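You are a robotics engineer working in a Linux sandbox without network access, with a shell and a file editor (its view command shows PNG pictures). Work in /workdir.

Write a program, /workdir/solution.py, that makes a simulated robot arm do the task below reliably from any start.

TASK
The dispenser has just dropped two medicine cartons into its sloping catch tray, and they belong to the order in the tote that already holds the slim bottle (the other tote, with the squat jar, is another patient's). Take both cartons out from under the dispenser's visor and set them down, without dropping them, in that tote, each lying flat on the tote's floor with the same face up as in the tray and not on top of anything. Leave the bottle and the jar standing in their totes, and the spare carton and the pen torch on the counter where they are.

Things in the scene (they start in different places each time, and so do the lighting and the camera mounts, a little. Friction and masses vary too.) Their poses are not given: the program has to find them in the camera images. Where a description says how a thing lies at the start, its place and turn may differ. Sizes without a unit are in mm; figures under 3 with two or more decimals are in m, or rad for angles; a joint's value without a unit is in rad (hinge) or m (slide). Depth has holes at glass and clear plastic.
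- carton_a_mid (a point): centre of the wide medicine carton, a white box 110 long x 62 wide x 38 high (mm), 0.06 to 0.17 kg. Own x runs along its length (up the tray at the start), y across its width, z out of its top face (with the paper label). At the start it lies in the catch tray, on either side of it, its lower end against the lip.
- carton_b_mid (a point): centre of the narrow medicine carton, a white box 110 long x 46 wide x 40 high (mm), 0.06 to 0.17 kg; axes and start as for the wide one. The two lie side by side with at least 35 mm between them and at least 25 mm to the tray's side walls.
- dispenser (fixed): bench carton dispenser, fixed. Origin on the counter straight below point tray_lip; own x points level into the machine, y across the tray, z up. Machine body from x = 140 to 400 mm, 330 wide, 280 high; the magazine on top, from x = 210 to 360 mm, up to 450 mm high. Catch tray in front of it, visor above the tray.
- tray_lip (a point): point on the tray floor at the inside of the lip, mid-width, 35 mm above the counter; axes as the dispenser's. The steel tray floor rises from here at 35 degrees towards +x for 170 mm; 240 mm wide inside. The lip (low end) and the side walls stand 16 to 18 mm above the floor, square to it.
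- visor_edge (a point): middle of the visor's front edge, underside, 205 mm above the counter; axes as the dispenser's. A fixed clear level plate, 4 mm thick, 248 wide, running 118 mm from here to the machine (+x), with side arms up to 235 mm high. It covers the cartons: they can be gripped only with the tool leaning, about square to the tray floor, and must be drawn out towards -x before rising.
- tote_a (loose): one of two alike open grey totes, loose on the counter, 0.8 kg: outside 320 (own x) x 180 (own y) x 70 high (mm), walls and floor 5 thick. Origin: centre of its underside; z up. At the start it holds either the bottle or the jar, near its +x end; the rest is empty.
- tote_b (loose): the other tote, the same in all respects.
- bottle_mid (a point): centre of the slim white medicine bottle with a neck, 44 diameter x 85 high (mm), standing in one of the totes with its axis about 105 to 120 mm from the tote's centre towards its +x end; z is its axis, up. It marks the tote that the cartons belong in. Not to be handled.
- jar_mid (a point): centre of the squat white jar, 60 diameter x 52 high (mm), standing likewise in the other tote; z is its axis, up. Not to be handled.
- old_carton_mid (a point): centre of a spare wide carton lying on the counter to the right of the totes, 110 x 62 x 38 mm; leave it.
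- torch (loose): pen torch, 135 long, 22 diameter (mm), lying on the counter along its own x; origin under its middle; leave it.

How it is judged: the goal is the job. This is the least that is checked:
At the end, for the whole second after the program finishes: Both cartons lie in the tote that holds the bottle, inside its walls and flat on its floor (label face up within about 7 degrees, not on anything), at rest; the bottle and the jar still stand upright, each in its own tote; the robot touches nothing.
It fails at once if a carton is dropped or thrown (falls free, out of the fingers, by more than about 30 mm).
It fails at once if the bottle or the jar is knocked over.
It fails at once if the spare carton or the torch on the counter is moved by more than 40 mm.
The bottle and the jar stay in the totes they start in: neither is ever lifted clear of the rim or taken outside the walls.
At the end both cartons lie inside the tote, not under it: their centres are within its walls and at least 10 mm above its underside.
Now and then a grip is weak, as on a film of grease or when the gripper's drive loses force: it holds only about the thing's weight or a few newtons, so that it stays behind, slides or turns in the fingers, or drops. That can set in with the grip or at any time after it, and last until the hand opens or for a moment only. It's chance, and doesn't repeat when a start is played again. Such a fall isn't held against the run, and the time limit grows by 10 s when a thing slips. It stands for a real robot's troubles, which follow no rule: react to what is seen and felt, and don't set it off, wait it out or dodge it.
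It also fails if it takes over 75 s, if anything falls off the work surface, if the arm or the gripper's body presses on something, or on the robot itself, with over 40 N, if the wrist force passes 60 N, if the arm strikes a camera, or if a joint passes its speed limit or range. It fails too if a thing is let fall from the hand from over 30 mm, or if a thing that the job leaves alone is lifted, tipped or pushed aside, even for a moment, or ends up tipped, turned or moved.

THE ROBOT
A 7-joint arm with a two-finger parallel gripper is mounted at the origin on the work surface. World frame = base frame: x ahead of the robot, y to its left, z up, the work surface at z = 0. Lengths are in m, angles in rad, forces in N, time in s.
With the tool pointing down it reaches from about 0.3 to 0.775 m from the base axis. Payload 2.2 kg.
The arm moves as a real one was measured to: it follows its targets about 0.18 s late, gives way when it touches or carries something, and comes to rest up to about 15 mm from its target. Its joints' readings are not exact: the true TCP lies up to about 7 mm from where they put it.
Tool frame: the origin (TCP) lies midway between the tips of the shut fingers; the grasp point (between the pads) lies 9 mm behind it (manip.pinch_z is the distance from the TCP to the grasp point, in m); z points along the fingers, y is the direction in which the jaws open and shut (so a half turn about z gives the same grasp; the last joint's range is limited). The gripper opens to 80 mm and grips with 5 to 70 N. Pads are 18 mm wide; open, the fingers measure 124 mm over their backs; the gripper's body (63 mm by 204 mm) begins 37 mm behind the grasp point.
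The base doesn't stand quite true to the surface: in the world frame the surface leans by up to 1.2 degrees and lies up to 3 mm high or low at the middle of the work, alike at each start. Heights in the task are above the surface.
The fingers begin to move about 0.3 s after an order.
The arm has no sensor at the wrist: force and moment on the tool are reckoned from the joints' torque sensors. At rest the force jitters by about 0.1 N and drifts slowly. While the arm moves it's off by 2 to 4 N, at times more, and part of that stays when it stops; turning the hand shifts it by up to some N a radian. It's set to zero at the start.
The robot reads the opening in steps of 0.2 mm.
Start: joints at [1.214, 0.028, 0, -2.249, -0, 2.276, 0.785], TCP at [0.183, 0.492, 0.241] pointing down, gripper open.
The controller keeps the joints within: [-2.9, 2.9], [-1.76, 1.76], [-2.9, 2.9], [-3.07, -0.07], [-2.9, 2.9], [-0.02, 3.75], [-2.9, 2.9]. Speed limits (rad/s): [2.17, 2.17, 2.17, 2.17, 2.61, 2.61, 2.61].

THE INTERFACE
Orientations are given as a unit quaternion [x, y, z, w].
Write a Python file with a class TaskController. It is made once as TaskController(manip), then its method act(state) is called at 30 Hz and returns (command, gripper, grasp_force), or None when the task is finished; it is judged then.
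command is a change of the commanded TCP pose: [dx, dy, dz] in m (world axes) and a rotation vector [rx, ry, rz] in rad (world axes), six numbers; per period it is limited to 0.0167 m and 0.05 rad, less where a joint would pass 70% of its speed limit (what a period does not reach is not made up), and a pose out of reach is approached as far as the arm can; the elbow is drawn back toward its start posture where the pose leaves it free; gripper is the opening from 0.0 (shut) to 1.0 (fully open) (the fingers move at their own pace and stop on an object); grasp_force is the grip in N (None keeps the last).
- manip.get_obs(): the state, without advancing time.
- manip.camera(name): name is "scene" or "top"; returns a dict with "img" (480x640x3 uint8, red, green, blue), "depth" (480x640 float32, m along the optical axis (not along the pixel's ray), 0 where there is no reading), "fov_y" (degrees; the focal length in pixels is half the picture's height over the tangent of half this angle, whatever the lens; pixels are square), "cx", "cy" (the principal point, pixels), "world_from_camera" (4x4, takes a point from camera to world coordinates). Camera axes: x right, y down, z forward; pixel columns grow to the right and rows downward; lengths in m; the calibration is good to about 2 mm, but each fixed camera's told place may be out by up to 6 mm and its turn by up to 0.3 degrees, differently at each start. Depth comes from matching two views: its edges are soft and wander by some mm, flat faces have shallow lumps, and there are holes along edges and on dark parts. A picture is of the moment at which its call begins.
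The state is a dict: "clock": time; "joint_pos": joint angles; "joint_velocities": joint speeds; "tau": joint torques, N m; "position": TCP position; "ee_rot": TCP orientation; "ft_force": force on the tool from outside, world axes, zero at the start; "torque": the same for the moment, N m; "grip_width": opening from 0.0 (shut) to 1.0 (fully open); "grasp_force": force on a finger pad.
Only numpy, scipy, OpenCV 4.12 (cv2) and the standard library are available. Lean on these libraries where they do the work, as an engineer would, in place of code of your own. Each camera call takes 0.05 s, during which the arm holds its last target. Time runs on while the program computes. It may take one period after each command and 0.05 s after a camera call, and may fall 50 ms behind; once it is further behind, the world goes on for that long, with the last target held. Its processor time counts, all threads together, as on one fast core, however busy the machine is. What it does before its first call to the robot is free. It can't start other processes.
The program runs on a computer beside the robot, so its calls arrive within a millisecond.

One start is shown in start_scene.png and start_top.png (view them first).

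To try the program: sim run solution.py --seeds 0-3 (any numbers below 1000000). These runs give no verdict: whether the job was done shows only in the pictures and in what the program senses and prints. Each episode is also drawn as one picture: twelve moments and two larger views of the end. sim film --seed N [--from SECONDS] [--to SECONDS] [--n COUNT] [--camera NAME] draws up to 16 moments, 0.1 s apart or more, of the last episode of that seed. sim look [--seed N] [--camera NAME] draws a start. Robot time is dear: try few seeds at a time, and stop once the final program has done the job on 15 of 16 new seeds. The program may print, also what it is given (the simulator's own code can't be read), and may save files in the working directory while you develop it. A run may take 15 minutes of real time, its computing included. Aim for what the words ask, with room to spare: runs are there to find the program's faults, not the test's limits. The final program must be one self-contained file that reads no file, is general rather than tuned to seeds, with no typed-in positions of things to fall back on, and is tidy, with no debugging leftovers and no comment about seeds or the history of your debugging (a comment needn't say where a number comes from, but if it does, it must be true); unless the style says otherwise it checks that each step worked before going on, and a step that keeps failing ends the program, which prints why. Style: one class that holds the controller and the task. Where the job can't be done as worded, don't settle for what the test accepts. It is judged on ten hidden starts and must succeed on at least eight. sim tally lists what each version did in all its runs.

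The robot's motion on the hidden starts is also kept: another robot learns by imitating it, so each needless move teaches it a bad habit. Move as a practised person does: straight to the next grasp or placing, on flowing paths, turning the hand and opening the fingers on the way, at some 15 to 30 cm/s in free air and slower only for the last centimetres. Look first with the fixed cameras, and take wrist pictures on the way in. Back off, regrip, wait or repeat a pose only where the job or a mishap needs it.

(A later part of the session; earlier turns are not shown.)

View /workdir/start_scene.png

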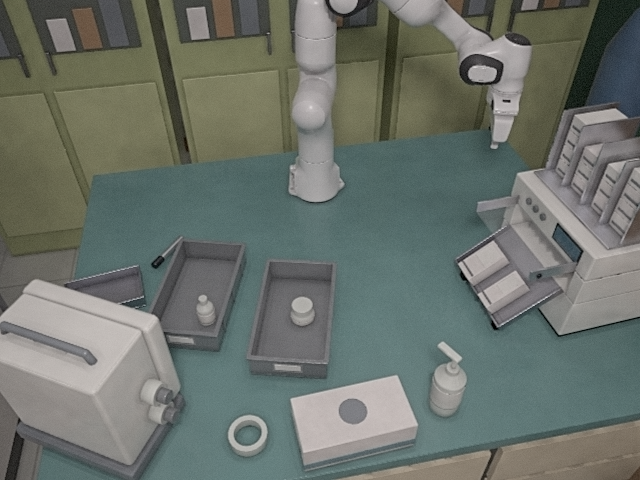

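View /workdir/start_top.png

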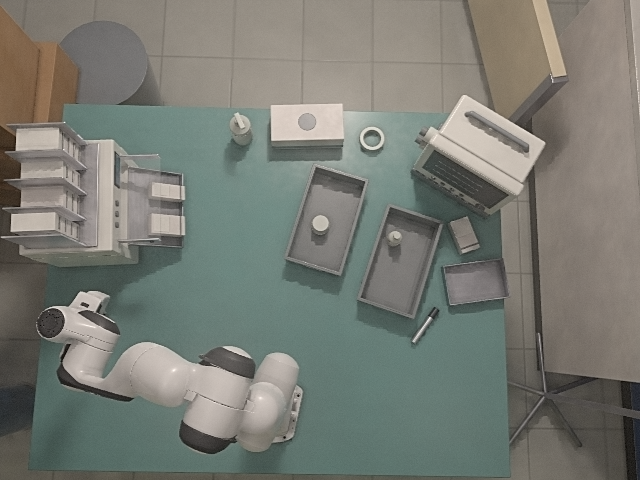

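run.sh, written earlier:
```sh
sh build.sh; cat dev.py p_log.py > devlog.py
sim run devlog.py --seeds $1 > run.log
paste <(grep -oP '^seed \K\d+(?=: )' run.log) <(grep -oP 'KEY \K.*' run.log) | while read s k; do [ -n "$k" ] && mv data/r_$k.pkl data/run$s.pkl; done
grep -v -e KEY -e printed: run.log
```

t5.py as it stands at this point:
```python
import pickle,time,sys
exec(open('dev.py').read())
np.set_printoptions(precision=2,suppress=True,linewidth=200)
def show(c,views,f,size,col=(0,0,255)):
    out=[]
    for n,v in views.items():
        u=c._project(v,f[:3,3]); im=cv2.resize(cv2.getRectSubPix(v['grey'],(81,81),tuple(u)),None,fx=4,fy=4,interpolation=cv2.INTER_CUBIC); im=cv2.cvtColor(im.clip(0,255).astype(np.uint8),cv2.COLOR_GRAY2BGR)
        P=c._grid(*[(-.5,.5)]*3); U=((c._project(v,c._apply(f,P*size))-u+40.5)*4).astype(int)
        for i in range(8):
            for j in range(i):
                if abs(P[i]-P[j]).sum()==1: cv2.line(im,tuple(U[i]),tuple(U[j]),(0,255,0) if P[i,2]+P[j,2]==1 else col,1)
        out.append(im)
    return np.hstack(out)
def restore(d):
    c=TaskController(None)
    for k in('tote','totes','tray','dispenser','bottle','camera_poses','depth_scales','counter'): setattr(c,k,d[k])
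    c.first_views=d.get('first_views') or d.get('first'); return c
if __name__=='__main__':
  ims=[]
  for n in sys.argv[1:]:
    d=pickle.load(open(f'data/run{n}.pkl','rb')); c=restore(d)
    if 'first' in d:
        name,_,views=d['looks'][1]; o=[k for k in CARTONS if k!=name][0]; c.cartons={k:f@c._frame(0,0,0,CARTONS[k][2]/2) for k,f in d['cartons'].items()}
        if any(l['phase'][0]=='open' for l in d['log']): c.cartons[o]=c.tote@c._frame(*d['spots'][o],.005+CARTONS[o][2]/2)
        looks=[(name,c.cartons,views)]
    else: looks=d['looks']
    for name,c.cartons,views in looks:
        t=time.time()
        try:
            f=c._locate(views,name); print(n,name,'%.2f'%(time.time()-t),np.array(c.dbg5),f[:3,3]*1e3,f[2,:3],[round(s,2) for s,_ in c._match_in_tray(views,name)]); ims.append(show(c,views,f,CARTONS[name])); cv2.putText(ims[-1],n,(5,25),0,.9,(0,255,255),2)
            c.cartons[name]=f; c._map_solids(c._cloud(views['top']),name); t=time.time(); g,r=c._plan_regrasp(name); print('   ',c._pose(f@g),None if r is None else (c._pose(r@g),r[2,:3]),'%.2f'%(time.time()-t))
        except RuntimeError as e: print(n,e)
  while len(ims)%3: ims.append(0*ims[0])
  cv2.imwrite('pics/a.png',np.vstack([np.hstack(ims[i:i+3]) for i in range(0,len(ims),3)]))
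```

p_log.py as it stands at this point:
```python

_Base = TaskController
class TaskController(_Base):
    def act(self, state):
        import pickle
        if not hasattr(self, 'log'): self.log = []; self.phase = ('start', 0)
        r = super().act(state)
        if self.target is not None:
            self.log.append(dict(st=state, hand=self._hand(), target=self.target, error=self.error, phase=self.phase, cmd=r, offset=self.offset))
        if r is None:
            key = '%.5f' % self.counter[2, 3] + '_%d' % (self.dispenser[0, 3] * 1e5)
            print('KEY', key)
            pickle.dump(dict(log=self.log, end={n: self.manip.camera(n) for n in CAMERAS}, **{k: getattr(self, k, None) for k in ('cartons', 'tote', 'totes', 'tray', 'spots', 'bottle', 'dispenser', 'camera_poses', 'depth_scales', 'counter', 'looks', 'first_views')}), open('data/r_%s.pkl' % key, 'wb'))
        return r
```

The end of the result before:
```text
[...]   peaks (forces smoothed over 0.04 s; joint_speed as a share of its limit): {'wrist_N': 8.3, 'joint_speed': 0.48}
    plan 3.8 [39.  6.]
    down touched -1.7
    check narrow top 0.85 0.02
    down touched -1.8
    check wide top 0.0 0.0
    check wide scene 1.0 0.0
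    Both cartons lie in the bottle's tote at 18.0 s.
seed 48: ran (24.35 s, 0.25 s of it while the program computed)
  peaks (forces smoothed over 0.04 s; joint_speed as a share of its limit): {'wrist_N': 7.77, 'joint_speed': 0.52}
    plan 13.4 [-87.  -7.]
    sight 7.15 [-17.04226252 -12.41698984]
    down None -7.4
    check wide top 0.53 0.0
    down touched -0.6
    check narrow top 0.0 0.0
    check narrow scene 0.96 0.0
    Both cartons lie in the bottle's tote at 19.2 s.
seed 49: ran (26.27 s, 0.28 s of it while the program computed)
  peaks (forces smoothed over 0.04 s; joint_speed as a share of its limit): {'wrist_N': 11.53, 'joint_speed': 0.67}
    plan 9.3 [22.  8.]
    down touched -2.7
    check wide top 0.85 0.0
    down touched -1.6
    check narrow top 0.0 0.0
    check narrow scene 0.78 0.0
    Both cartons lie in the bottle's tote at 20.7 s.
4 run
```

```bash
cd /workdir && cat > acc3.py <<'E'
exec(open('t5.py').read().split("if __name__")[0])
np.set_printoptions(precision=1,suppress=True,linewidth=200)
rows=[]
for n in sys.argv[1:]:
    d=pickle.load(open(f'data/run{n}.pkl','rb')); c=restore(d); V=d['looks'][-1]; L=d['log']; F=d['first_views']
    rel=[i for i in range(1,len(L)) if L[i]['phase'][0]=='open' and L[i-1]['phase'][0]!='open']
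    for name,size in CARTONS.items():
        seg,out=c._outline(size,size[2]/2,.008); base=c.tote@c._frame(*d['spots'][name],.005+size[2]/2); s=''
        for cam,v in V.items():
            def rate(x):
                a,b=(c._sample(v['pale'],c._project(v,c._apply(base@c._frame(*x.T),seg.mean(1)+k*out))) for k in(-.0015,.0015)); return np.tanh((a-b)/40).mean(-1)
            sc,x=c._evolve(rate,np.zeros((50,3)),np.outer(np.geomspace(.004,.0003,15),[1,1,10]),50); f=base@c._frame(*x)
            i=min(rel,key=lambda i:np.linalg.norm(L[i]['hand'][:3,3]-f[:3,3])); H=L[i+8]['hand']; e=f[:3,3]-H[:3,3]
            s+=f" | {cam} {sc:.2f} tot {(f-base)[:2,3]*1e3} hand:w {e[:2]*1e3} tool {(e@H[:3,:2])*1e3} yaw {np.degrees(x[2]):.1f}"
        print(n,name,s,'off',L[i]['offset']*1e3)
    row=[]
    for cam in CAMERAS:
        u=c._project(F[cam],c._apply(c.tote,np.r_[d['bottle'],0.05]))
        a,b=(cv2.resize(cv2.getRectSubPix(v[cam]['grey'],(61,61),tuple(u)),None,fx=4,fy=4,interpolation=cv2.INTER_CUBIC) for v in (F,V))
        a3=cv2.cvtColor(a.clip(0,255).astype(np.uint8),cv2.COLOR_GRAY2BGR)
        for z,r in((.005,.022),(.06,.022),(.09,.014)):
            t=np.linspace(0,6.28,16); P=c._apply(c.tote,np.c_[d['bottle']+r*np.c_[np.cos(t),np.sin(t)],z+0*t])
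            for p in (c._project(F[cam],P)-u+30.5)*4: cv2.circle(a3,tuple(p.astype(int)),1,(0,0,255),-1)
        row+=[a3]+[cv2.cvtColor(x.clip(0,255).astype(np.uint8),cv2.COLOR_GRAY2BGR) for x in (b,128+3*(b-a))]
    rows.append(np.hstack(row))
cv2.imwrite('pics/a.png',np.vstack(rows))
E
OMP_NUM_THREADS=1 python acc3.py 11 12 48 49
```

View /workdir/pics/a.png

```text
11 wide  | top 0.90 tot [ 2.  -2.8] hand:w [ 1.1 -1.6] tool [-1.1  1.6] yaw 0.3 | scene 0.93 tot [ 1.9 -2.3] hand:w [ 0.9 -1.1] tool [-0.7  1.3] yaw 1.2 off [-9.6  1.5 -6.3]
11 narrow  | top 0.90 tot [ 0.3 -2. ] hand:w [-1.  -1.1] tool [-1.3 -0.7] yaw 0.9 | scene 0.83 tot [ 0.3 -1.2] hand:w [-1.  -0.3] tool [-0.6 -0.9] yaw -0.1 off [-7.5  2.  -5.3]
12 wide  | top 0.94 tot [ 1.  -1.5] hand:w [-0.1 -0.6] tool [-0.6 -0.2] yaw -0.3 | scene 0.90 tot [-0.5 -1.4] hand:w [-1.6 -0.5] tool [-0.4 -1.7] yaw 0.0 off [ 1.   3.7 -4.4]
12 narrow  | top 0.97 tot [ 0.7 -3.2] hand:w [-1.4 -2.7] tool [-2.8 -1.1] yaw -0.7 | scene 0.81 tot [-1.3 -4.1] hand:w [-3.4 -3.6] tool [-4.  -3.1] yaw -0.9 off [ 0.9  2.9 -4.5]
48 wide  | top 0.90 tot [-2.3  2.7] hand:w [-4.1  2.1] tool [-4.6  0.3] yaw -0.4 | scene 0.77 tot [-4.9  4. ] hand:w [-6.7  3.3] tool [-7.4  0.4] yaw -0.1 off [ 3.1 -3.5 -2.9]
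48 narrow  | top 0.93 tot [-0.3  1.4] hand:w [-2.7  1.5] tool [ 2.9 -1.3] yaw 0.2 | scene 0.78 tot [-0.5  0.5] hand:w [-2.9  0.6] tool [ 2.3 -1.9] yaw -0.2 off [ 3.5 -3.8 -3.3]
49 wide  | top 0.96 tot [-1.   2.2] hand:w [-3.6  2.9] tool [-4.3 -1.6] yaw -0.6 | scene 0.77 tot [-1.9  2.9] hand:w [-4.4  3.6] tool [-5.4 -2. ] yaw -0.1 off [-0.7  4.4 -3.5]
49 narrow  | top 0.97 tot [-1.1 -1.2] hand:w [-2.4 -0.5] tool [-0.4 -2.5] yaw 0.3 | scene 0.76 tot [-1.2 -0.5] hand:w [-2.5  0.2] tool [ 0.3 -2.5] yaw -0.0 off [ 0.6  3.6 -1.4]
```

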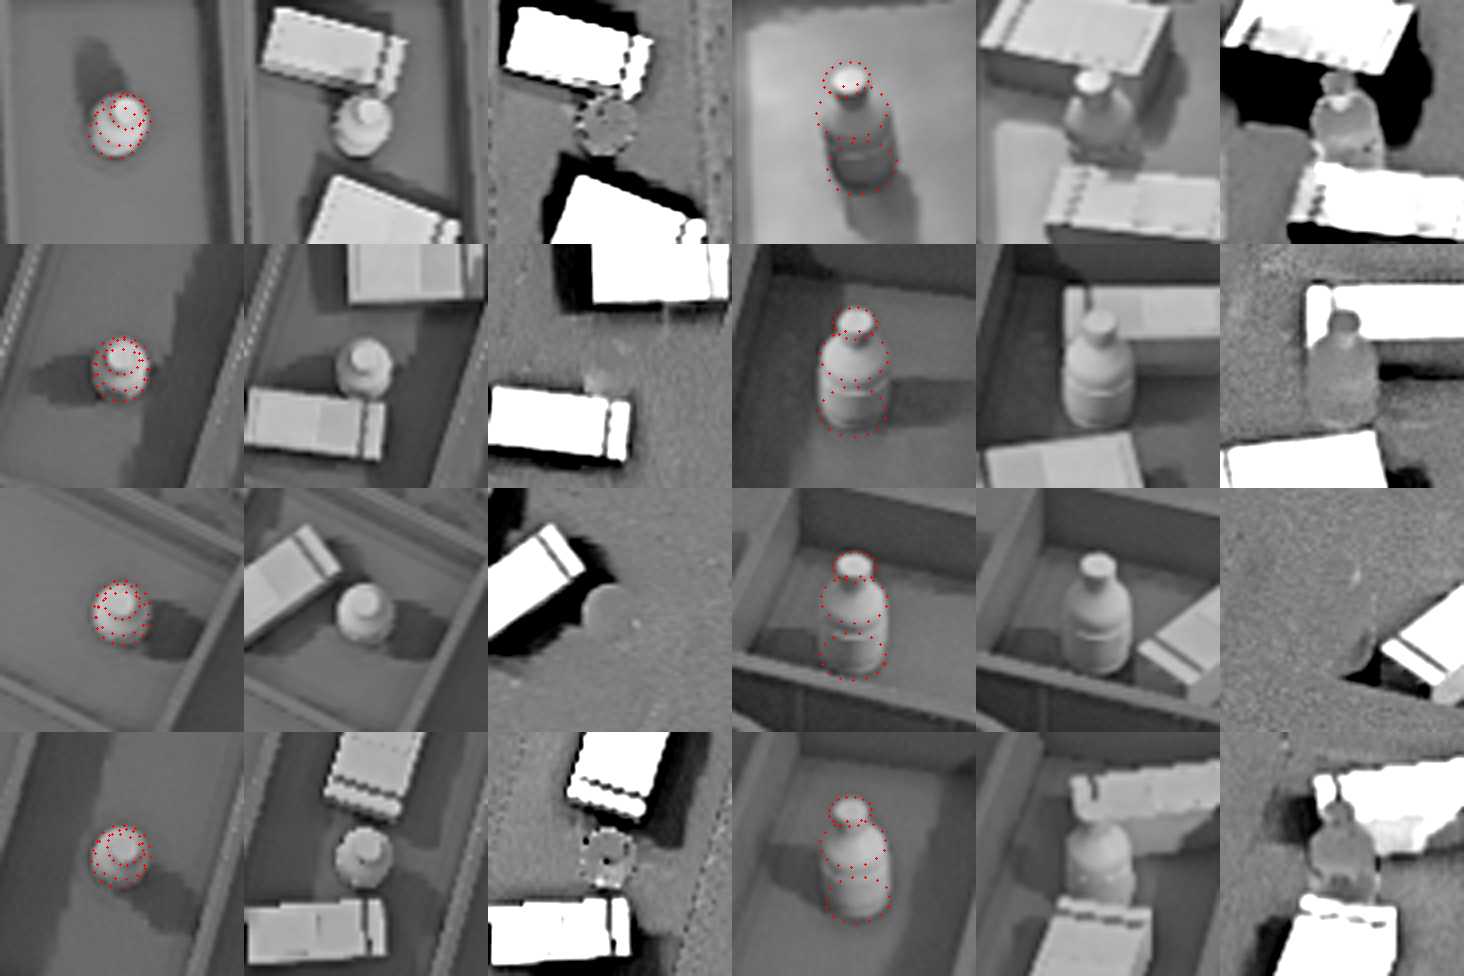

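```bash
cd /workdir && cat > p_A.py <<'E'

_Base2 = TaskController
class TaskController(_Base2):
    # weak drive from the first grip until the hand opens; second carton left behind by open fingers
    def act(self, state):
        r = super().act(state)
        if r is None: return r
        m = self.__dict__.setdefault('mode', 0)
        if m == 0 and self.phase[0] == 'close': self.mode = 1
        if m == 1:
            if r[1] > 0: self.mode = 2
            return r[0], r[1], 5.0
        if m == 2 and len(self.placed) == 1 and self.phase[0] == 'close' and state['grasp_force'] > 10: self.mode = 3; self.t3 = state['clock']; self.w3 = state['grip_width'] + .02
        if m == 3:
            if state['clock'] > self.t3 + 0.45: self.mode = 4
            return r[0], self.w3, r[2]
        return r
E
cat > p_C.py <<'E'

_Base2 = TaskController
class TaskController(_Base2):
    # carton turned against the floor at set-down
    def _tote_grasp(self, name, yaw):
        return super()._tote_grasp(name, yaw) @ self._rigid([0, 0, 0], [0, np.radians(22 if name == 'wide' else -12), 0])
E
sh run.sh 50 p_A.py | grep -v drawn; sh run.sh 51 p_C.py | grep -v drawn; sed -i "s/'looks', 'first_views'/'looks', 'first_views'/" p_log.py; sh run.sh 40,43 p_drop.py | grep -v drawn
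```

```text
seed 50: ran (23.1 s, 0.22 s of it while the program computed)
  peaks (forces smoothed over 0.04 s; joint_speed as a share of its limit): {'wrist_N': 13.07, 'joint_speed': 0.47}
    plan 17.9 [-95.  24.]
    down stayed 56.9
    At 5.3 s the grip on the wide carton was weak: gripping again.
    down touched 0.3
    check wide top 0.96 0.0
    down touched -2.6
    check narrow top 0.0 0.0
    check narrow scene 0.85 0.04
    Both cartons lie in the bottle's tote at 21.6 s.
1 run
seed 51: ran (30.78 s, 0.37 s of it while the program computed)
  peaks (forces smoothed over 0.04 s; joint_speed as a share of its limit): {'wrist_N': 35.23, 'joint_speed': 0.66}
    plan 16.9 [-92.  25.]
    down stayed 68.0
    At 5.1 s the grip on the wide carton was weak: gripping again.
    At 7.1 s the wide carton was struck by a finger.
    found 0.82 [-97. 336.  81.] [0.57 0.   0.82]
    plan 17.0 [-92.  25.]
    down touched 15.1
    pressed -0.7
    check wide top 0.82 0.0
    down touched 9.2
    pressed -0.6
    check narrow top 0.0 0.0
    check narrow scene 0.98 0.0
    Both cartons lie in the bottle's tote at 29.3 s.
1 run
seed 40: stopped at 75.00 s: out of time (75.0 s, 5.06 s of it while the program computed)
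  peaks (forces smoothed over 0.04 s; joint_speed as a share of its limit): {'wrist_N': 19.67, 'joint_speed': 0.55}
    plan 10.8 [-26. -23.]
    will drop 1 0.47
    down touched -3.1
    check wide top 0.8 0.02
    down slipped out of the fingers 119.5
    At 14.4 s the narrow carton slipped out of the fingers.
    found 0.25 [-41. 225.  20.] [ 0. -0. -1.]
    plan 11.2 [-26. -23.]
    regrasp rooms [-0.01   0.022  0.022  0.022] [-1. -1.]
    down touched -1.7
    regrasp rooms [0.02  0.022 0.022 0.022] [-1. -1.]
    sight 31.53 [-0.91043003 -2.78927897]
    down touched -1.5
    regrasp rooms [0.09  0.092 0.092 0.092] [-1. -1.]
    down blocked 79.4
    sight 50.03 None
    down blocked 78.5
    At 51.2 s the narrow carton blocked.
    found 0.23 [-137.  286.   55.] [-1.  0. -0.]
    plan 11.2 [-26. -23.]
    regrasp rooms [0.089 0.089 0.09  0.09 ] [-1. -1.]
    sight 58.7 None
    down touched 1.9
    found 0.23 [-168.  337.   20.] [-0. -0. -1.]
    plan 11.2 [-26. -23.]
    regrasp rooms [0.02  0.022 0.022 0.022] [-1. -1.]
    sight 74.92 None
seed 43: ran (20.05 s, 2.72 s of it while the program computed)
  peaks (forces smoothed over 0.04 s; joint_speed as a share of its limit): {'wrist_N': 4.76, 'joint_speed': 0.58}
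    plan 16.7 [-99.   6.]
    will drop 0 2.47
    down slipped out of the fingers 94.6
    At 7.5 s the narrow carton slipped out of the fingers.
    found 0.22 [88. -8. 60.] [-1.  0.  0.]
    plan 16.8 [-99.   6.]
    regrasp rooms [0.047 0.047 0.047 0.05 ] [-1. -1.]
    Stopped at 18.6 s: the arm does not follow its path.
2 run
```

```bash
cd /workdir && cat show.py; python show.py 51 4 8 3; sim film --seed 51 --from 4.2 --to 8 --n 12
```

```bash
cd /workdir && sim film --seed 40 --from 20 --to 52 --n 16; sim film --seed 43 --from 12 --to 19 --n 9; ls -la data/run4[03].pkl
```

```text
import pickle,sys,numpy as np
np.set_printoptions(precision=1,suppress=True,linewidth=200,floatmode='fixed',sign=' ')
d=pickle.load(open(f'data/run{sys.argv[1]}.pkl','rb')); a,b,k=map(float,sys.argv[2:5])
for l in d['log'][::int(k)]:
    s=l['st']
    if a<=s['clock']<=b: print('%.2f %s %.1f'%(s['clock'],*l['phase']),'z%.1f'%(l['hand'][2,3]*1e3),'d',(l['hand'][:3,3]-l['target'][:3])*1e3,'e',l['error'][:3]*1e3,np.degrees(l['error'][3:]),'F',s['ft_force'],'w%.1f g%.0f'%(s['grip_width']*80,s['grasp_force']))
4.03 in -0.8 z101.4 d [-1.8 -6.8  9.6] e [ 0.0 -0.5  0.9] [-0.1  0.2 -0.1] F [ 0.1  1.3  1.0] w80.0 g0
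4.13 in -0.5 z96.8 d [-1.1 -5.0  7.2] e [-0.2 -0.5  0.9] [ 0.1  0.4  0.0] F [-2.0  0.9  0.8] w80.0 g0
4.23 in -0.3 z93.1 d [-1.1 -3.0  4.8] e [ 0.1 -0.9  0.9] [ 0.2  0.4  0.0] F [-0.3  1.1  2.8] w80.0 g0
4.33 in -0.0 z90.4 d [-0.9 -1.3  2.5] e [ 0.4 -1.0  0.9] [ 0.2  0.3 -0.0] F [ 0.9  1.8  2.2] w80.0 g0
4.43 close 0.0 z88.6 d [-0.4 -0.6  0.8] e [ 0.2 -0.5  0.8] [ 0.1  0.2  0.0] F [ 1.1  0.3  2.4] w80.0 g0
4.53 close 0.0 z87.8 d [ 0.0 -0.5 -0.1] e [-0.1  0.1  0.8] [ 0.1  0.2  0.1] F [ 0.5  0.3  1.9] w80.0 g0
4.63 close 0.0 z87.7 d [ 0.5 -0.3 -0.2] e [-0.5  0.1  0.4] [ 0.0  0.2  0.1] F [-0.2  0.4  2.3] w78.8 g0
4.73 close 0.0 z88.0 d [ 0.8  0.3  0.1] e [-0.8 -0.4 -0.0] [-0.0  0.3  0.1] F [ 0.1 -0.4  2.2] w70.8 g0
4.83 carry 0.0 z88.1 d [ 1.1  0.7  0.0] e [-1.0 -0.5 -0.2] [ 0.1  0.4 -0.1] F [ 0.5  0.9  4.1] w61.3 g38
4.93 carry 0.0 z88.1 d [ 1.5  2.0 -2.2] e [-1.1 -0.5 -0.2] [ 0.1  0.3 -0.1] F [-0.1  0.5  7.6] w61.3 g45
5.03 carry 0.0 z88.1 d [ 2.2  4.8 -6.6] e [-1.2 -0.7  0.1] [ 0.1  0.3 -0.1] F [ 1.5  2.9  3.3] w61.3 g45
5.13 back 0.0 z88.6 d [  2.8   6.6 -10.2] e [-1.4 -0.9  1.2] [ 0.2  0.2 -0.0] F [ 0.9  2.1  2.4] w61.6 g4
5.23 back 0.0 z91.2 d [ 1.7  2.6 -6.2] e [-1.0  0.0  2.0] [ 0.3  0.1  0.1] F [ 0.8  1.1  3.4] w61.6 g4
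5.33 back 0.0 z95.1 d [ 0.7 -1.6 -0.2] e [-0.8  1.1  1.0] [ 0.2  0.2  0.2] F [ 0.2  0.3  1.3] w61.6 g4
5.43 back 0.0 z97.8 d [ 0.0 -3.9  4.5] e [-0.5  1.8 -1.1] [ 0.1  0.3  0.2] F [-1.2 -0.0  2.6] w60.9 g4
5.53 back 0.0 z98.4 d [-0.6 -4.6  7.1] e [-0.1  1.8 -2.5] [-0.0  0.3  0.2] F [-2.7 -5.1  7.2] w41.5 g4
5.63 back 0.0 z98.6 d [-0.4 -5.5  8.9] e [-0.3  2.7 -4.3] [-0.1  0.3  0.2] F [-3.9 -4.9  6.7] w21.6 g4
5.73 back 0.0 z98.7 d [ 0.7 -5.6  9.2] e [-1.2  3.8 -6.3] [-0.2  0.4  0.3] F [-3.3 -5.4  9.8] w4.1 g5
5.83 back 0.0 z98.7 d [ 2.0 -5.9  9.2] e [-2.3  5.1 -7.8] [-0.2  0.6  0.4] F [-4.2 -6.9  9.6] w0.5 g6
5.93 back 0.0 z98.6 d [ 2.6 -6.2  9.1] e [-2.8  5.9 -8.5] [-0.2  0.7  0.5] F [-4.8 -8.9 11.4] w0.5 g7
6.03 back 0.0 z98.6 d [ 2.7 -6.2  9.1] e [-2.8  6.1 -8.8] [-0.2  0.7  0.5] F [-5.3 -9.9 13.0] w0.7 g8
6.13 back 0.0 z98.5 d [ 2.7 -6.2  9.0] e [-2.9  6.1 -8.9] [-0.2  0.8  0.6] F [ -5.5 -10.7  14.2] w0.7 g9
6.23 back 0.0 z98.5 d [ 2.8 -6.1  9.0] e [-2.9  6.2 -8.9] [-0.2  0.8  0.6] F [ -5.2 -11.9  15.0] w1.0 g9
6.33 back 0.0 z98.6 d [ 5.4 -6.8  9.1] e [-5.5  6.8 -9.0] [-0.0  1.0  0.8] F [  1.5 -10.8  16.0] w7.0 g8
6.43 back 0.0 z98.7 d [ 9.1 -7.8  9.2] e [-9.2  7.8 -9.0] [-0.0  1.2  1.1] F [  1.5 -11.8  15.6] w16.5 g10
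6.53 back 0.0 z98.7 d [10.8 -8.3  9.2] e [-10.9   8.4  -9.1] [-0.1  1.2  1.3] F [  2.5 -12.1  17.3] w26.4 g10
6.63 back 0.0 z98.7 d [10.7 -8.4  9.2] e [-10.9   8.4  -9.0] [-0.1  1.2  1.1] F [  2.5 -12.8  20.9] w36.1 g12
6.73 back 0.0 z98.8 d [10.7 -8.3  9.3] e [-10.8   8.3  -9.1] [ 0.0  1.3  0.8] F [  3.8 -14.8  22.6] w46.1 g13
6.83 back 0.0 z98.9 d [10.7 -8.2  9.3] e [-10.8   8.3  -9.2] [ 0.0  1.3  0.7] F [  4.0 -16.3  23.5] w56.0 g14
6.93 back 0.0 z98.9 d [10.8 -8.3  9.4] e [-10.9   8.3  -9.2] [-0.0  1.3  0.7] F [  3.5 -17.3  24.0] w66.0 g15
7.03 back 0.0 z98.9 d [10.8 -8.4  9.4] e [-10.9   8.4  -9.2] [-0.1  1.2  0.8] F [  3.6 -18.5  25.9] w75.9 g16
7.13 look 0.0 z98.8 d [12.1 -1.9 -0.3] e [-10.7   8.4  -9.2] [-0.2  1.2  0.8] F [  3.6 -19.7  27.3] w79.3 g17
7.23 look 0.0 z98.8 d [10.8  0.4 -3.2] e [-9.0  7.1 -7.8] [-0.2  1.0  0.8] F [  5.3 -15.9  22.0] w79.8 g13
7.33 look 0.0 z98.4 d [  4.7   6.0 -10.3] e [-2.8  2.1 -3.0] [-0.1  0.4  0.3] F [  2.4 -13.0  19.1] w80.0 g11
7.43 look 0.0 z98.4 d [  2.4  12.3 -21.4] e [ 0.1 -1.9  1.5] [-0.1  0.0 -0.0] F [ 8.8 -7.9 12.0] w79.8 g6
7.53 look 0.0 z97.8 d [  1.6  19.7 -37.4] e [ 1.8 -6.0  8.2] [-0.1 -0.6 -0.4] F [ 1.1 -0.3  2.9] w80.0 g0
7.63 look 0.0 z97.5 d [ -5.7  28.2 -56.3] e [  9.9 -11.5  17.7] [-0.0 -1.9 -1.3] F [ 0.0  3.0 -0.8] w80.0 g0
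7.73 look 0.0 z105.4 d [ -9.6  32.3 -68.9] e [ 14.4 -14.0  22.9] [ 0.4 -2.5 -1.7] F [ 0.1  1.9 -0.2] w80.0 g0
7.83 look 0.0 z125.9 d [ -5.6  32.1 -69.0] e [ 10.4 -13.0  18.9] [ 0.5 -1.9 -1.4] F [-1.7  2.2  0.3] w80.0 g0
7.93 look 0.0 z153.5 d [  1.2  28.8 -61.0] e [  4.5 -10.0  10.1] [ 0.1 -1.0 -0.9] F [ 1.1  1.1  0.6] w80.0 g0
picture: /workdir/pics/part_1_51.png
```

```text
picture: /workdir/pics/part_2_40.png
picture: /workdir/pics/part_3_43.png
-rw-r--r-- 1 agent agent 23190562 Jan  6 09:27 data/run40.pkl
-rw-r--r-- 1 agent agent 23573494 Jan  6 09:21 data/run43.pkl
```

View /workdir/pics/part_2_40.png

View /workdir/pics/part_3_43.png

```bash
cd /workdir && cat run.log | tail -5; ls -la data/r_* ; python show.py 43 10 19 6; python show.py 51 14 30 4 | grep -B6 -A6 press
```

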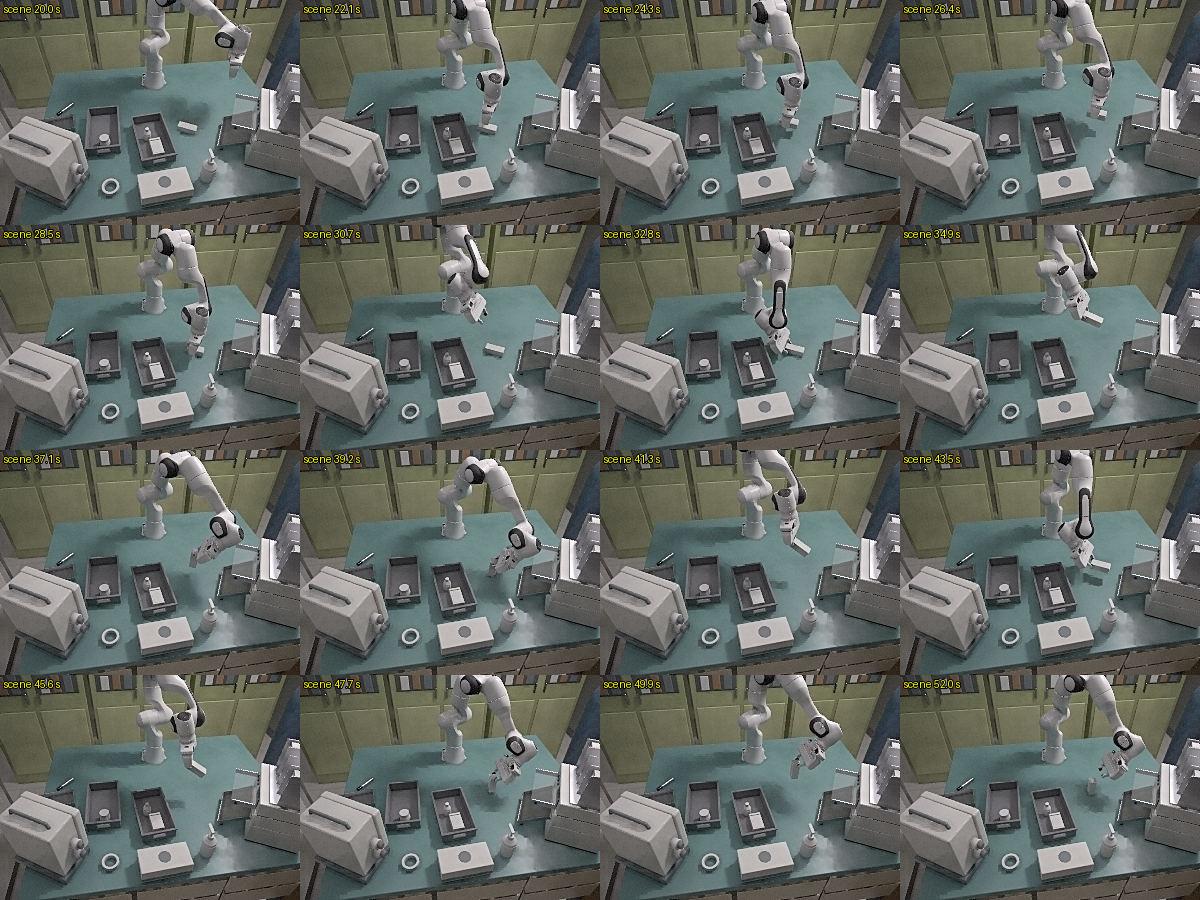

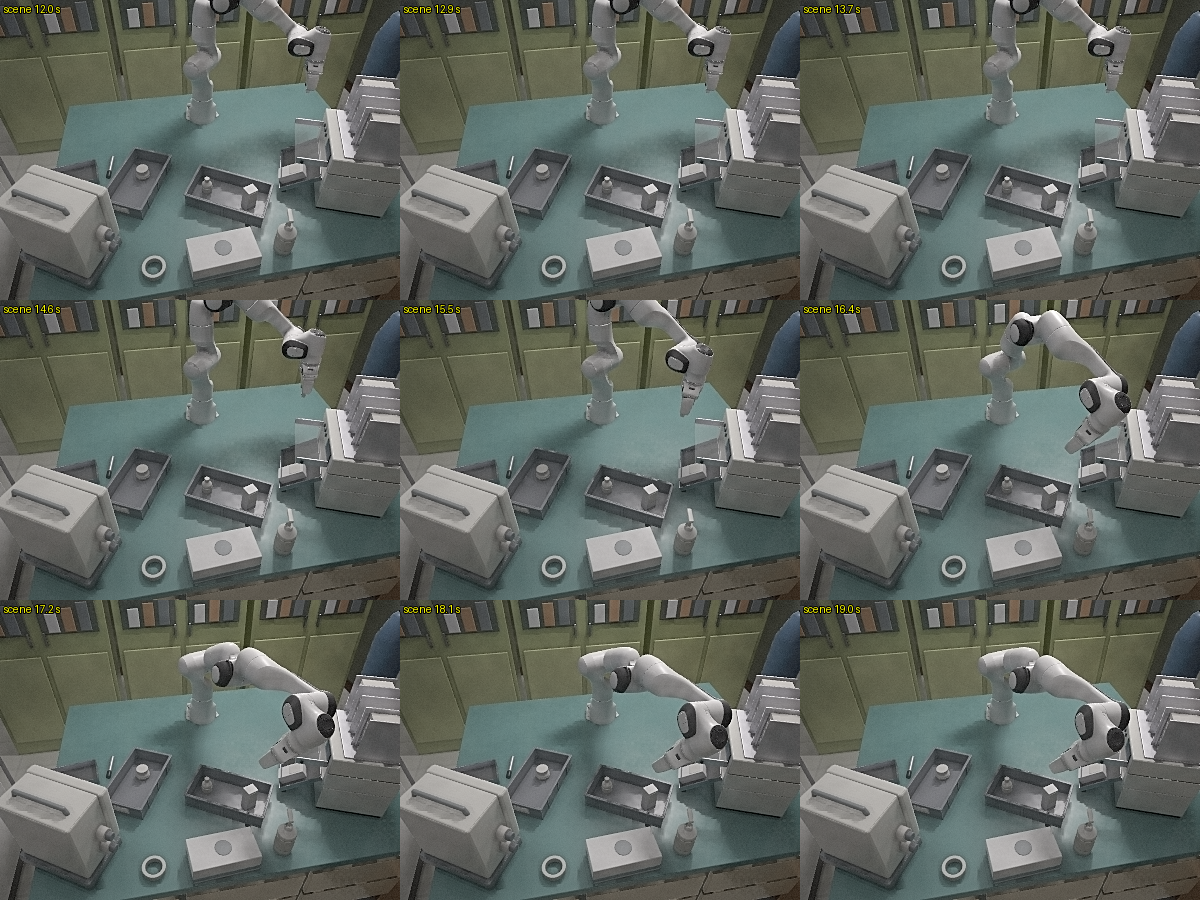

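```text
    Stopped at 18.6 s: the arm does not follow its path.
    KEY 0.00625_50536
seed 40 drawn, picture: /workdir/pics/film_71_40.png
seed 43 drawn, picture: /workdir/pics/film_71_43.png
2 run
10.15 in -4.1 z121.6 d [-15.4 -40.0 -20.1] e [ 0.1  1.2 -2.2] [-0.0  0.3  0.0] F [ 1.4 -3.8 -0.0] w51.4 g0
10.35 in -3.9 z139.4 d [-24.1 -58.6  -4.2] e [ 1.5  1.5 -2.3] [ 0.2  0.3  0.1] F [-0.4 -0.9  1.1] w51.4 g0
10.55 in -3.8 z142.2 d [-26.4 -61.5  -3.0] e [ 2.1  0.1  0.3] [ 0.1  0.0 -0.0] F [-0.2 -0.9  0.4] w57.5 g0
10.75 in -3.7 z146.8 d [-25.7 -63.6  -0.2] e [ 1.2  1.6 -2.1] [ 0.1 -0.3 -0.0] F [ 1.2 -2.5  0.3] w76.6 g0
10.95 in -3.6 z147.6 d [-23.6 -63.7  -1.2] e [-0.9  1.7 -1.0] [-0.0 -0.4 -0.1] F [-0.7 -2.0  0.9] w80.0 g0
11.20 in -3.4 z146.5 d [-22.7 -56.3  -4.1] e [ 0.5  0.2  2.1] [ 0.2 -0.3 -0.1] F [-0.7 -2.7  0.1] w80.0 g0
11.40 in -3.3 z150.2 d [-23.6 -62.3  -2.2] e [-0.7  0.9  0.0] [ 0.1  0.0 -0.0] F [ 0.7 -1.4  1.4] w80.0 g0
11.60 in -3.2 z152.3 d [-22.4 -60.9  -0.6] e [-0.6  1.2 -0.4] [ 0.1  0.0 -0.0] F [-0.1 -3.7 -0.6] w80.0 g0
11.80 in -3.1 z151.9 d [-19.7 -53.1   3.8] e [ 0.3 -0.4 -0.2] [-0.1 -0.6 -0.1] F [-0.6 -3.3  3.4] w80.0 g0
12.05 in -2.9 z147.2 d [ -9.4 -32.9  10.1] e [ 0.9 -1.8  0.8] [-0.0 -0.3 -0.2] F [-0.6 -3.4  1.0] w80.0 g0
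12.25 in -2.4 z138.7 d [ -5.6 -23.0  14.7] e [ 1.6 -2.0  0.9] [ 0.3 -0.2 -0.3] F [-0.3 -4.3  1.7] w80.0 g0
12.50 in -1.9 z124.7 d [ -1.5 -15.4  15.1] e [ 0.2  1.2  1.8] [ 0.5 -0.1 -0.1] F [ 0.8 -4.4  0.3] w80.0 g0
12.70 in -1.3 z112.5 d [ -1.4 -10.4  13.8] e [ 0.1 -0.3  1.0] [ 0.0  0.1  0.0] F [-0.3 -4.3  2.0] w80.0 g0
12.90 in -0.7 z101.9 d [-1.3 -5.8 10.3] e [ 0.4 -1.4 -0.0] [-0.1  0.2  0.0] F [-1.6 -4.0  2.4] w80.0 g0
13.10 in -0.2 z93.6 d [-0.6 -3.5  5.4] e [ 0.1 -0.4  0.1] [-0.1  0.1  0.1] F [ 0.3 -2.4  0.8] w80.0 g0
13.30 close 0.0 z88.9 d [-0.0 -0.8  1.0] e [-0.1 -0.2  0.5] [-0.1  0.1  0.1] F [-0.8 -3.3  1.9] w80.0 g0
13.50 close 0.0 z87.9 d [-0.0  0.6  0.1] e [-0.0 -0.8  0.2] [-0.1  0.1  0.0] F [-1.0 -3.3  2.5] w78.8 g0
13.70 carry 0.0 z88.2 d [ 0.3  1.0  0.1] e [-0.3 -0.8 -0.3] [-0.1  0.1 -0.0] F [-1.2 -4.4  2.5] w61.3 g39
13.90 carry 0.0 z88.2 d [ 0.9  5.1 -6.6] e [-0.3 -1.0  0.1] [-0.1  0.1  0.0] F [-0.8 -3.5  2.9] w61.3 g45
14.10 carry 0.0 z91.3 d [  2.3  13.3 -19.3] e [-0.8 -1.9  2.0] [-0.2 -0.0 -0.1] F [ 0.7 -1.3 -1.1] w61.3 g45
14.30 carry 0.4 z105.5 d [  4.7  22.4 -24.4] e [-1.7 -0.6  1.0] [-0.1 -0.0 -0.1] F [-1.0 -1.4 -0.9] w61.3 g45
14.50 carry 0.9 z123.7 d [  5.5  29.8 -20.9] e [-1.6  1.5  0.9] [ 0.3  0.1 -0.1] F [-0.6 -4.1  0.5] w62.1 g0
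14.70 carry 1.5 z142.9 d [ 4.2 47.0 -9.0] e [-0.7 -2.6 -2.8] [-0.2  0.4 -0.1] F [-0.4 -1.4  0.2] w63.3 g0
14.90 look 0.0 z152.6 d [ 1.8 52.8 -0.8] e [ 0.4 -3.0 -3.3] [-0.4  0.5  0.1] F [-0.5 -0.8  1.7] w57.2 g0
15.10 look 0.0 z154.2 d [ 0.7 14.7 -7.7] e [-0.0 -0.4 -1.2] [-0.2  0.3  0.4] F [-0.1 -3.2 -0.4] w37.8 g0
15.30 look 0.0 z159.3 d [  1.3   5.6 -28.2] e [-0.4  2.4  0.8] [ 0.2  0.0  0.2] F [-1.1 -2.0  0.7] w33.9 g0
15.50 look 0.0 z178.5 d [  4.6   6.9 -45.1] e [ 0.7  0.6  2.7] [ 0.2 -0.1  0.1] F [ 1.3 -1.2  0.7] w53.3 g0
15.70 look 0.0 z212.4 d [ 23.4  -6.2 -33.2] e [ 0.4  0.6  1.1] [ 0.2 -0.1  0.1] F [ 0.2  0.4  0.0] w63.0 g0
15.90 look 0.0 z241.9 d [ 49.1 -24.2  -8.1] e [-2.8  0.9 -3.3] [ 0.1  0.4  0.2] F [ 0.2 -4.4  1.9] w63.3 g0
16.10 look 0.0 z250.2 d [ 57.0 -28.5   0.2] e [-0.8 -2.6 -2.1] [ 0.0  0.3 -0.0] F [-0.1 -2.8  1.1] w63.3 g0
16.30 look 0.0 z250.6 d [ 57.4 -29.7   0.6] e [ 0.5 -2.8 -0.9] [ 0.0  0.2 -0.2] F [ 1.1 -1.5  1.1] w63.3 g0
16.50 look 0.0 z251.0 d [ 56.1 -32.5   1.1] e [ 0.6 -1.3 -1.0] [ 0.0  0.1 -0.2] F [ 0.7 -4.0 -0.1] w63.3 g0
16.70 look 0.0 z250.5 d [ 45.4 -41.3   2.0] e [ 1.2 -1.1 -0.6] [ 0.1  0.2 -0.1] F [ 1.4 -1.0  1.5] w63.3 g0
16.90 look 0.0 z249.2 d [ 31.5 -56.5   3.5] e [ 0.9  2.0 -0.4] [ 0.1  0.3  0.0] F [-0.7 -1.9  0.7] w63.3 g0
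17.10 look 0.0 z248.9 d [ 25.0 -65.1   6.4] e [-0.6  4.0 -2.4] [-0.1 -0.1  0.2] F [-0.6 -2.7  2.2] w63.3 g0
17.30 look 0.0 z243.8 d [ 23.3 -64.9   4.7] e [-0.4  2.5 -0.5] [ 0.5  0.1 -0.2] F [ 0.4 -1.4  0.9] w63.3 g0
17.50 look 0.0 z239.3 d [ 19.6 -55.4   2.8] e [-0.0  1.4  0.8] [ 0.2 -0.2 -0.2] F [-1.4 -1.5  0.0] w63.3 g0
17.70 look 0.0 z236.7 d [ 11.9 -32.2   1.5] e [-0.6  0.9  0.6] [ 0.0 -0.3 -0.2] F [ 0.7 -2.8 -0.4] w63.3 g0
17.90 look 0.0 z233.8 d [ 1.4 -7.1 -1.2] e [ 1.7 -1.4  1.8] [ 0.0 -0.4 -0.1] F [ 1.0 -2.4  0.4] w63.3 g0
17.62 carry 3.2 z120.8 d [-4.8  3.6 25.7] e [ 1.3  1.6  1.5] [ 0.1 -0.0  0.5] F [ 0.7  3.3  1.6] w61.3 g45
17.75 carry 3.4 z108.5 d [-1.4 -1.4 30.4] e [ 0.5  2.8  0.9] [ 0.2  0.1  0.3] F [ 1.4  1.2  1.4] w61.3 g45
17.88 carry 3.6 z93.5 d [-0.5 -2.9 29.6] e [ 0.2  3.3 -0.0] [ 0.2  0.1  0.2] F [-0.2  0.8  1.5] w61.3 g45
18.02 carry 3.8 z77.4 d [-0.5 -1.6 24.8] e [ 0.5  1.7  0.3] [ 0.2  0.0  0.0] F [ 0.1 -0.9  0.2] w61.3 g45
18.15 carry 4.0 z62.7 d [-0.5  0.4 18.3] e [ 0.5 -0.4  1.2] [ 0.3 -0.0 -0.0] F [ 0.1  2.0  1.1] w61.3 g45
18.28 carry 4.2 z51.3 d [-0.3  0.8 13.6] e [ 0.3 -0.8  1.7] [ 0.3 -0.0 -0.0] F [-1.2  2.6  0.6] w61.3 g45
18.42 press 0.0 z46.1 d [ 1.3 -0.7  0.1] e [-1.3  0.7 -1.5] [ 0.2  0.3 -0.1] F [-3.6  2.3  9.1] w61.3 g45
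18.55 press 0.0 z44.1 d [ 1.6 -1.3 -0.4] e [-1.6  1.3 -4.5] [ 0.2  0.3 -0.0] F [-1.1  1.8  2.9] w61.6 g5
18.68 press 0.0 z43.8 d [ 1.4 -1.3  2.7] e [-1.4  1.3 -1.1] [ 0.2  0.3 -0.0] F [-0.5  1.8  3.5] w61.6 g5
18.82 press 0.0 z43.8 d [ 1.4 -1.3  7.0] e [-1.4  1.3 -1.0] [ 0.2  0.2 -0.0] F [-0.2  2.1  3.8] w61.6 g5
18.95 press 0.0 z42.9 d [ 1.0 -1.3  9.9] e [-1.1  1.3 -2.8] [ 0.2  0.2 -0.0] F [ 0.4  1.9  3.4] w61.6 g5
19.08 press 0.0 z38.6 d [-0.3 -1.2  7.4] e [ 0.3  1.2 -2.2] [ 0.2 -0.0 -0.1] F [-1.9  0.1  3.2] w61.6 g5
19.22 press 0.0 z33.2 d [-0.7 -0.9  2.2] e [ 0.7  0.9  0.1] [ 0.2 -0.2 -0.4] F [-0.8 -0.6  4.1] w61.6 g5
19.35 press 0.0 z30.4 d [-0.1 -0.8 -0.6] e [ 0.1  0.8  1.4] [ 0.1 -0.2 -0.3] F [-0.0  0.0  3.0] w61.6 g5
19.48 open 0.0 z30.3 d [ 0.2 -0.8 -0.0] e [-0.2  0.8  0.9] [ 0.1 -0.1 -0.3] F [-0.2  0.6  2.5] w61.6 g5
19.62 open 0.0 z30.2 d [ 0.2 -0.7 -0.0] e [-0.2  0.7  0.6] [ 0.0 -0.1 -0.3] F [-0.2  1.0  2.6] w61.6 g5
19.75 open 0.0 z30.2 d [ 0.4 -0.6 -0.1] e [-0.4  0.6  0.3] [-0.0 -0.0 -0.2] F [ 0.2  0.3  2.3] w61.6 g5
19.88 in -6.0 z30.4 d [ 1.1 -1.2 -2.5] e [-0.7  0.3 -0.0] [-0.1  0.0 -0.1] F [-0.3  0.8  1.4] w66.9 g0
20.02 in -6.0 z30.8 d [  2.8  -3.9 -10.7] e [-1.2  0.2  0.3] [-0.0  0.1 -0.1] F [-0.4  0.2  1.2] w67.7 g0
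20.15 in -6.0 z33.3 d [  4.5  -8.4 -24.6] e [-1.1  0.4  1.8] [-0.0  0.2 -0.0] F [-1.4 -0.6 -0.9] w67.7 g0
--
25.82 carry 3.4 z105.6 d [-1.0  0.5 30.8] e [ 0.4  1.2  0.5] [ 0.2  0.1  0.2] F [-0.5 -0.2  2.2] w45.3 g45
25.95 carry 3.6 z89.3 d [-0.6 -0.4 28.2] e [ 0.5  0.8  0.6] [ 0.3  0.1  0.0] F [-0.5  1.1  0.3] w45.3 g45
26.08 carry 3.8 z73.6 d [-0.7 -0.6 23.0] e [ 0.7  0.7  0.8] [ 0.4  0.0 -0.1] F [ 2.6 -0.1  0.8] w45.3 g45
26.22 carry 4.0 z60.0 d [-0.5 -0.6 17.1] e [ 0.5  0.6  1.2] [ 0.3 -0.0 -0.1] F [ 1.1  1.6  0.7] w45.3 g45
26.35 carry 4.2 z49.5 d [-0.3 -0.7 13.2] e [ 0.3  0.7  1.4] [ 0.3  0.0 -0.0] F [ 1.1  1.8  1.9] w45.3 g45
26.48 carry 4.4 z41.8 d [-0.2 -0.7 12.3] e [ 0.2  0.7  1.1] [ 0.2  0.0 -0.0] F [ 1.5  1.2 -0.0] w45.3 g45
26.62 press 0.0 z39.4 d [ 0.8 -0.1 -0.1] e [-0.9  0.1 -3.6] [ 0.1  0.2  0.0] F [ 2.1  0.8  0.7] w45.8 g5
26.75 press 0.0 z38.1 d [ 0.7  0.1  0.9] e [-0.7 -0.1 -2.2] [ 0.1  0.2 -0.0] F [ 0.0  0.1 -0.3] w45.8 g5
26.88 press 0.0 z38.1 d [ 0.7  0.0  3.5] e [-0.7 -0.0 -0.6] [ 0.1  0.2 -0.0] F [-0.5  0.2  0.3] w45.8 g5
27.02 press 0.0 z38.0 d [ 0.6  0.0  5.9] e [-0.7 -0.0 -1.5] [ 0.1  0.1  0.0] F [ 0.0  0.5  0.4] w45.8 g5
27.15 press 0.0 z35.8 d [ 0.3  0.1  4.8] e [-0.3 -0.1 -1.5] [ 0.1  0.1  0.0] F [ 0.4 -0.4  0.7] w45.8 g5
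27.28 press 0.0 z32.1 d [-0.2  0.4  1.1] e [ 0.2 -0.4  0.3] [ 0.1  0.0  0.0] F [ 0.3  0.4  1.3] w45.6 g5
27.42 press 0.0 z30.3 d [-0.2  0.6 -0.7] e [ 0.2 -0.6  1.1] [ 0.1  0.0 -0.0] F [ 1.5  2.1  0.8] w45.6 g5
27.55 open 0.0 z30.3 d [-0.1 -0.1 -0.1] e [ 0.1  0.1  0.8] [ 0.0  0.0 -0.0] F [ 0.8  1.0  1.3] w45.6 g5
27.68 open 0.0 z30.3 d [-0.1 -0.3 -0.1] e [ 0.1  0.3  0.4] [ 0.0  0.0 -0.1] F [ 0.6  1.0  1.6] w45.6 g5
27.82 up 0.0 z30.4 d [-0.0 -0.1 -0.8] e [ 0.0  0.3  0.1] [ 0.0  0.0 -0.1] F [ 0.6  1.0  1.8] w49.0 g0
27.95 up 0.0 z30.5 d [-0.0  1.0 -6.1] e [-0.1  0.2  0.1] [ 0.0  0.1 -0.0] F [ 1.0  1.2  2.1] w51.4 g0
28.08 up 0.0 z31.1 d [  0.0   2.8 -18.7] e [-0.4  0.1  1.6] [ 0.0  0.1 -0.0] F [ 0.4  1.5  1.5] w51.6 g0
28.22 up 0.0 z37.3 d [  0.5   4.6 -34.0] e [-1.2  0.2  2.5] [ 0.0  0.2  0.0] F [ 1.6  0.4  1.0] w51.6 g0
ls: cannot access 'data/r_*': No such file or directory
```

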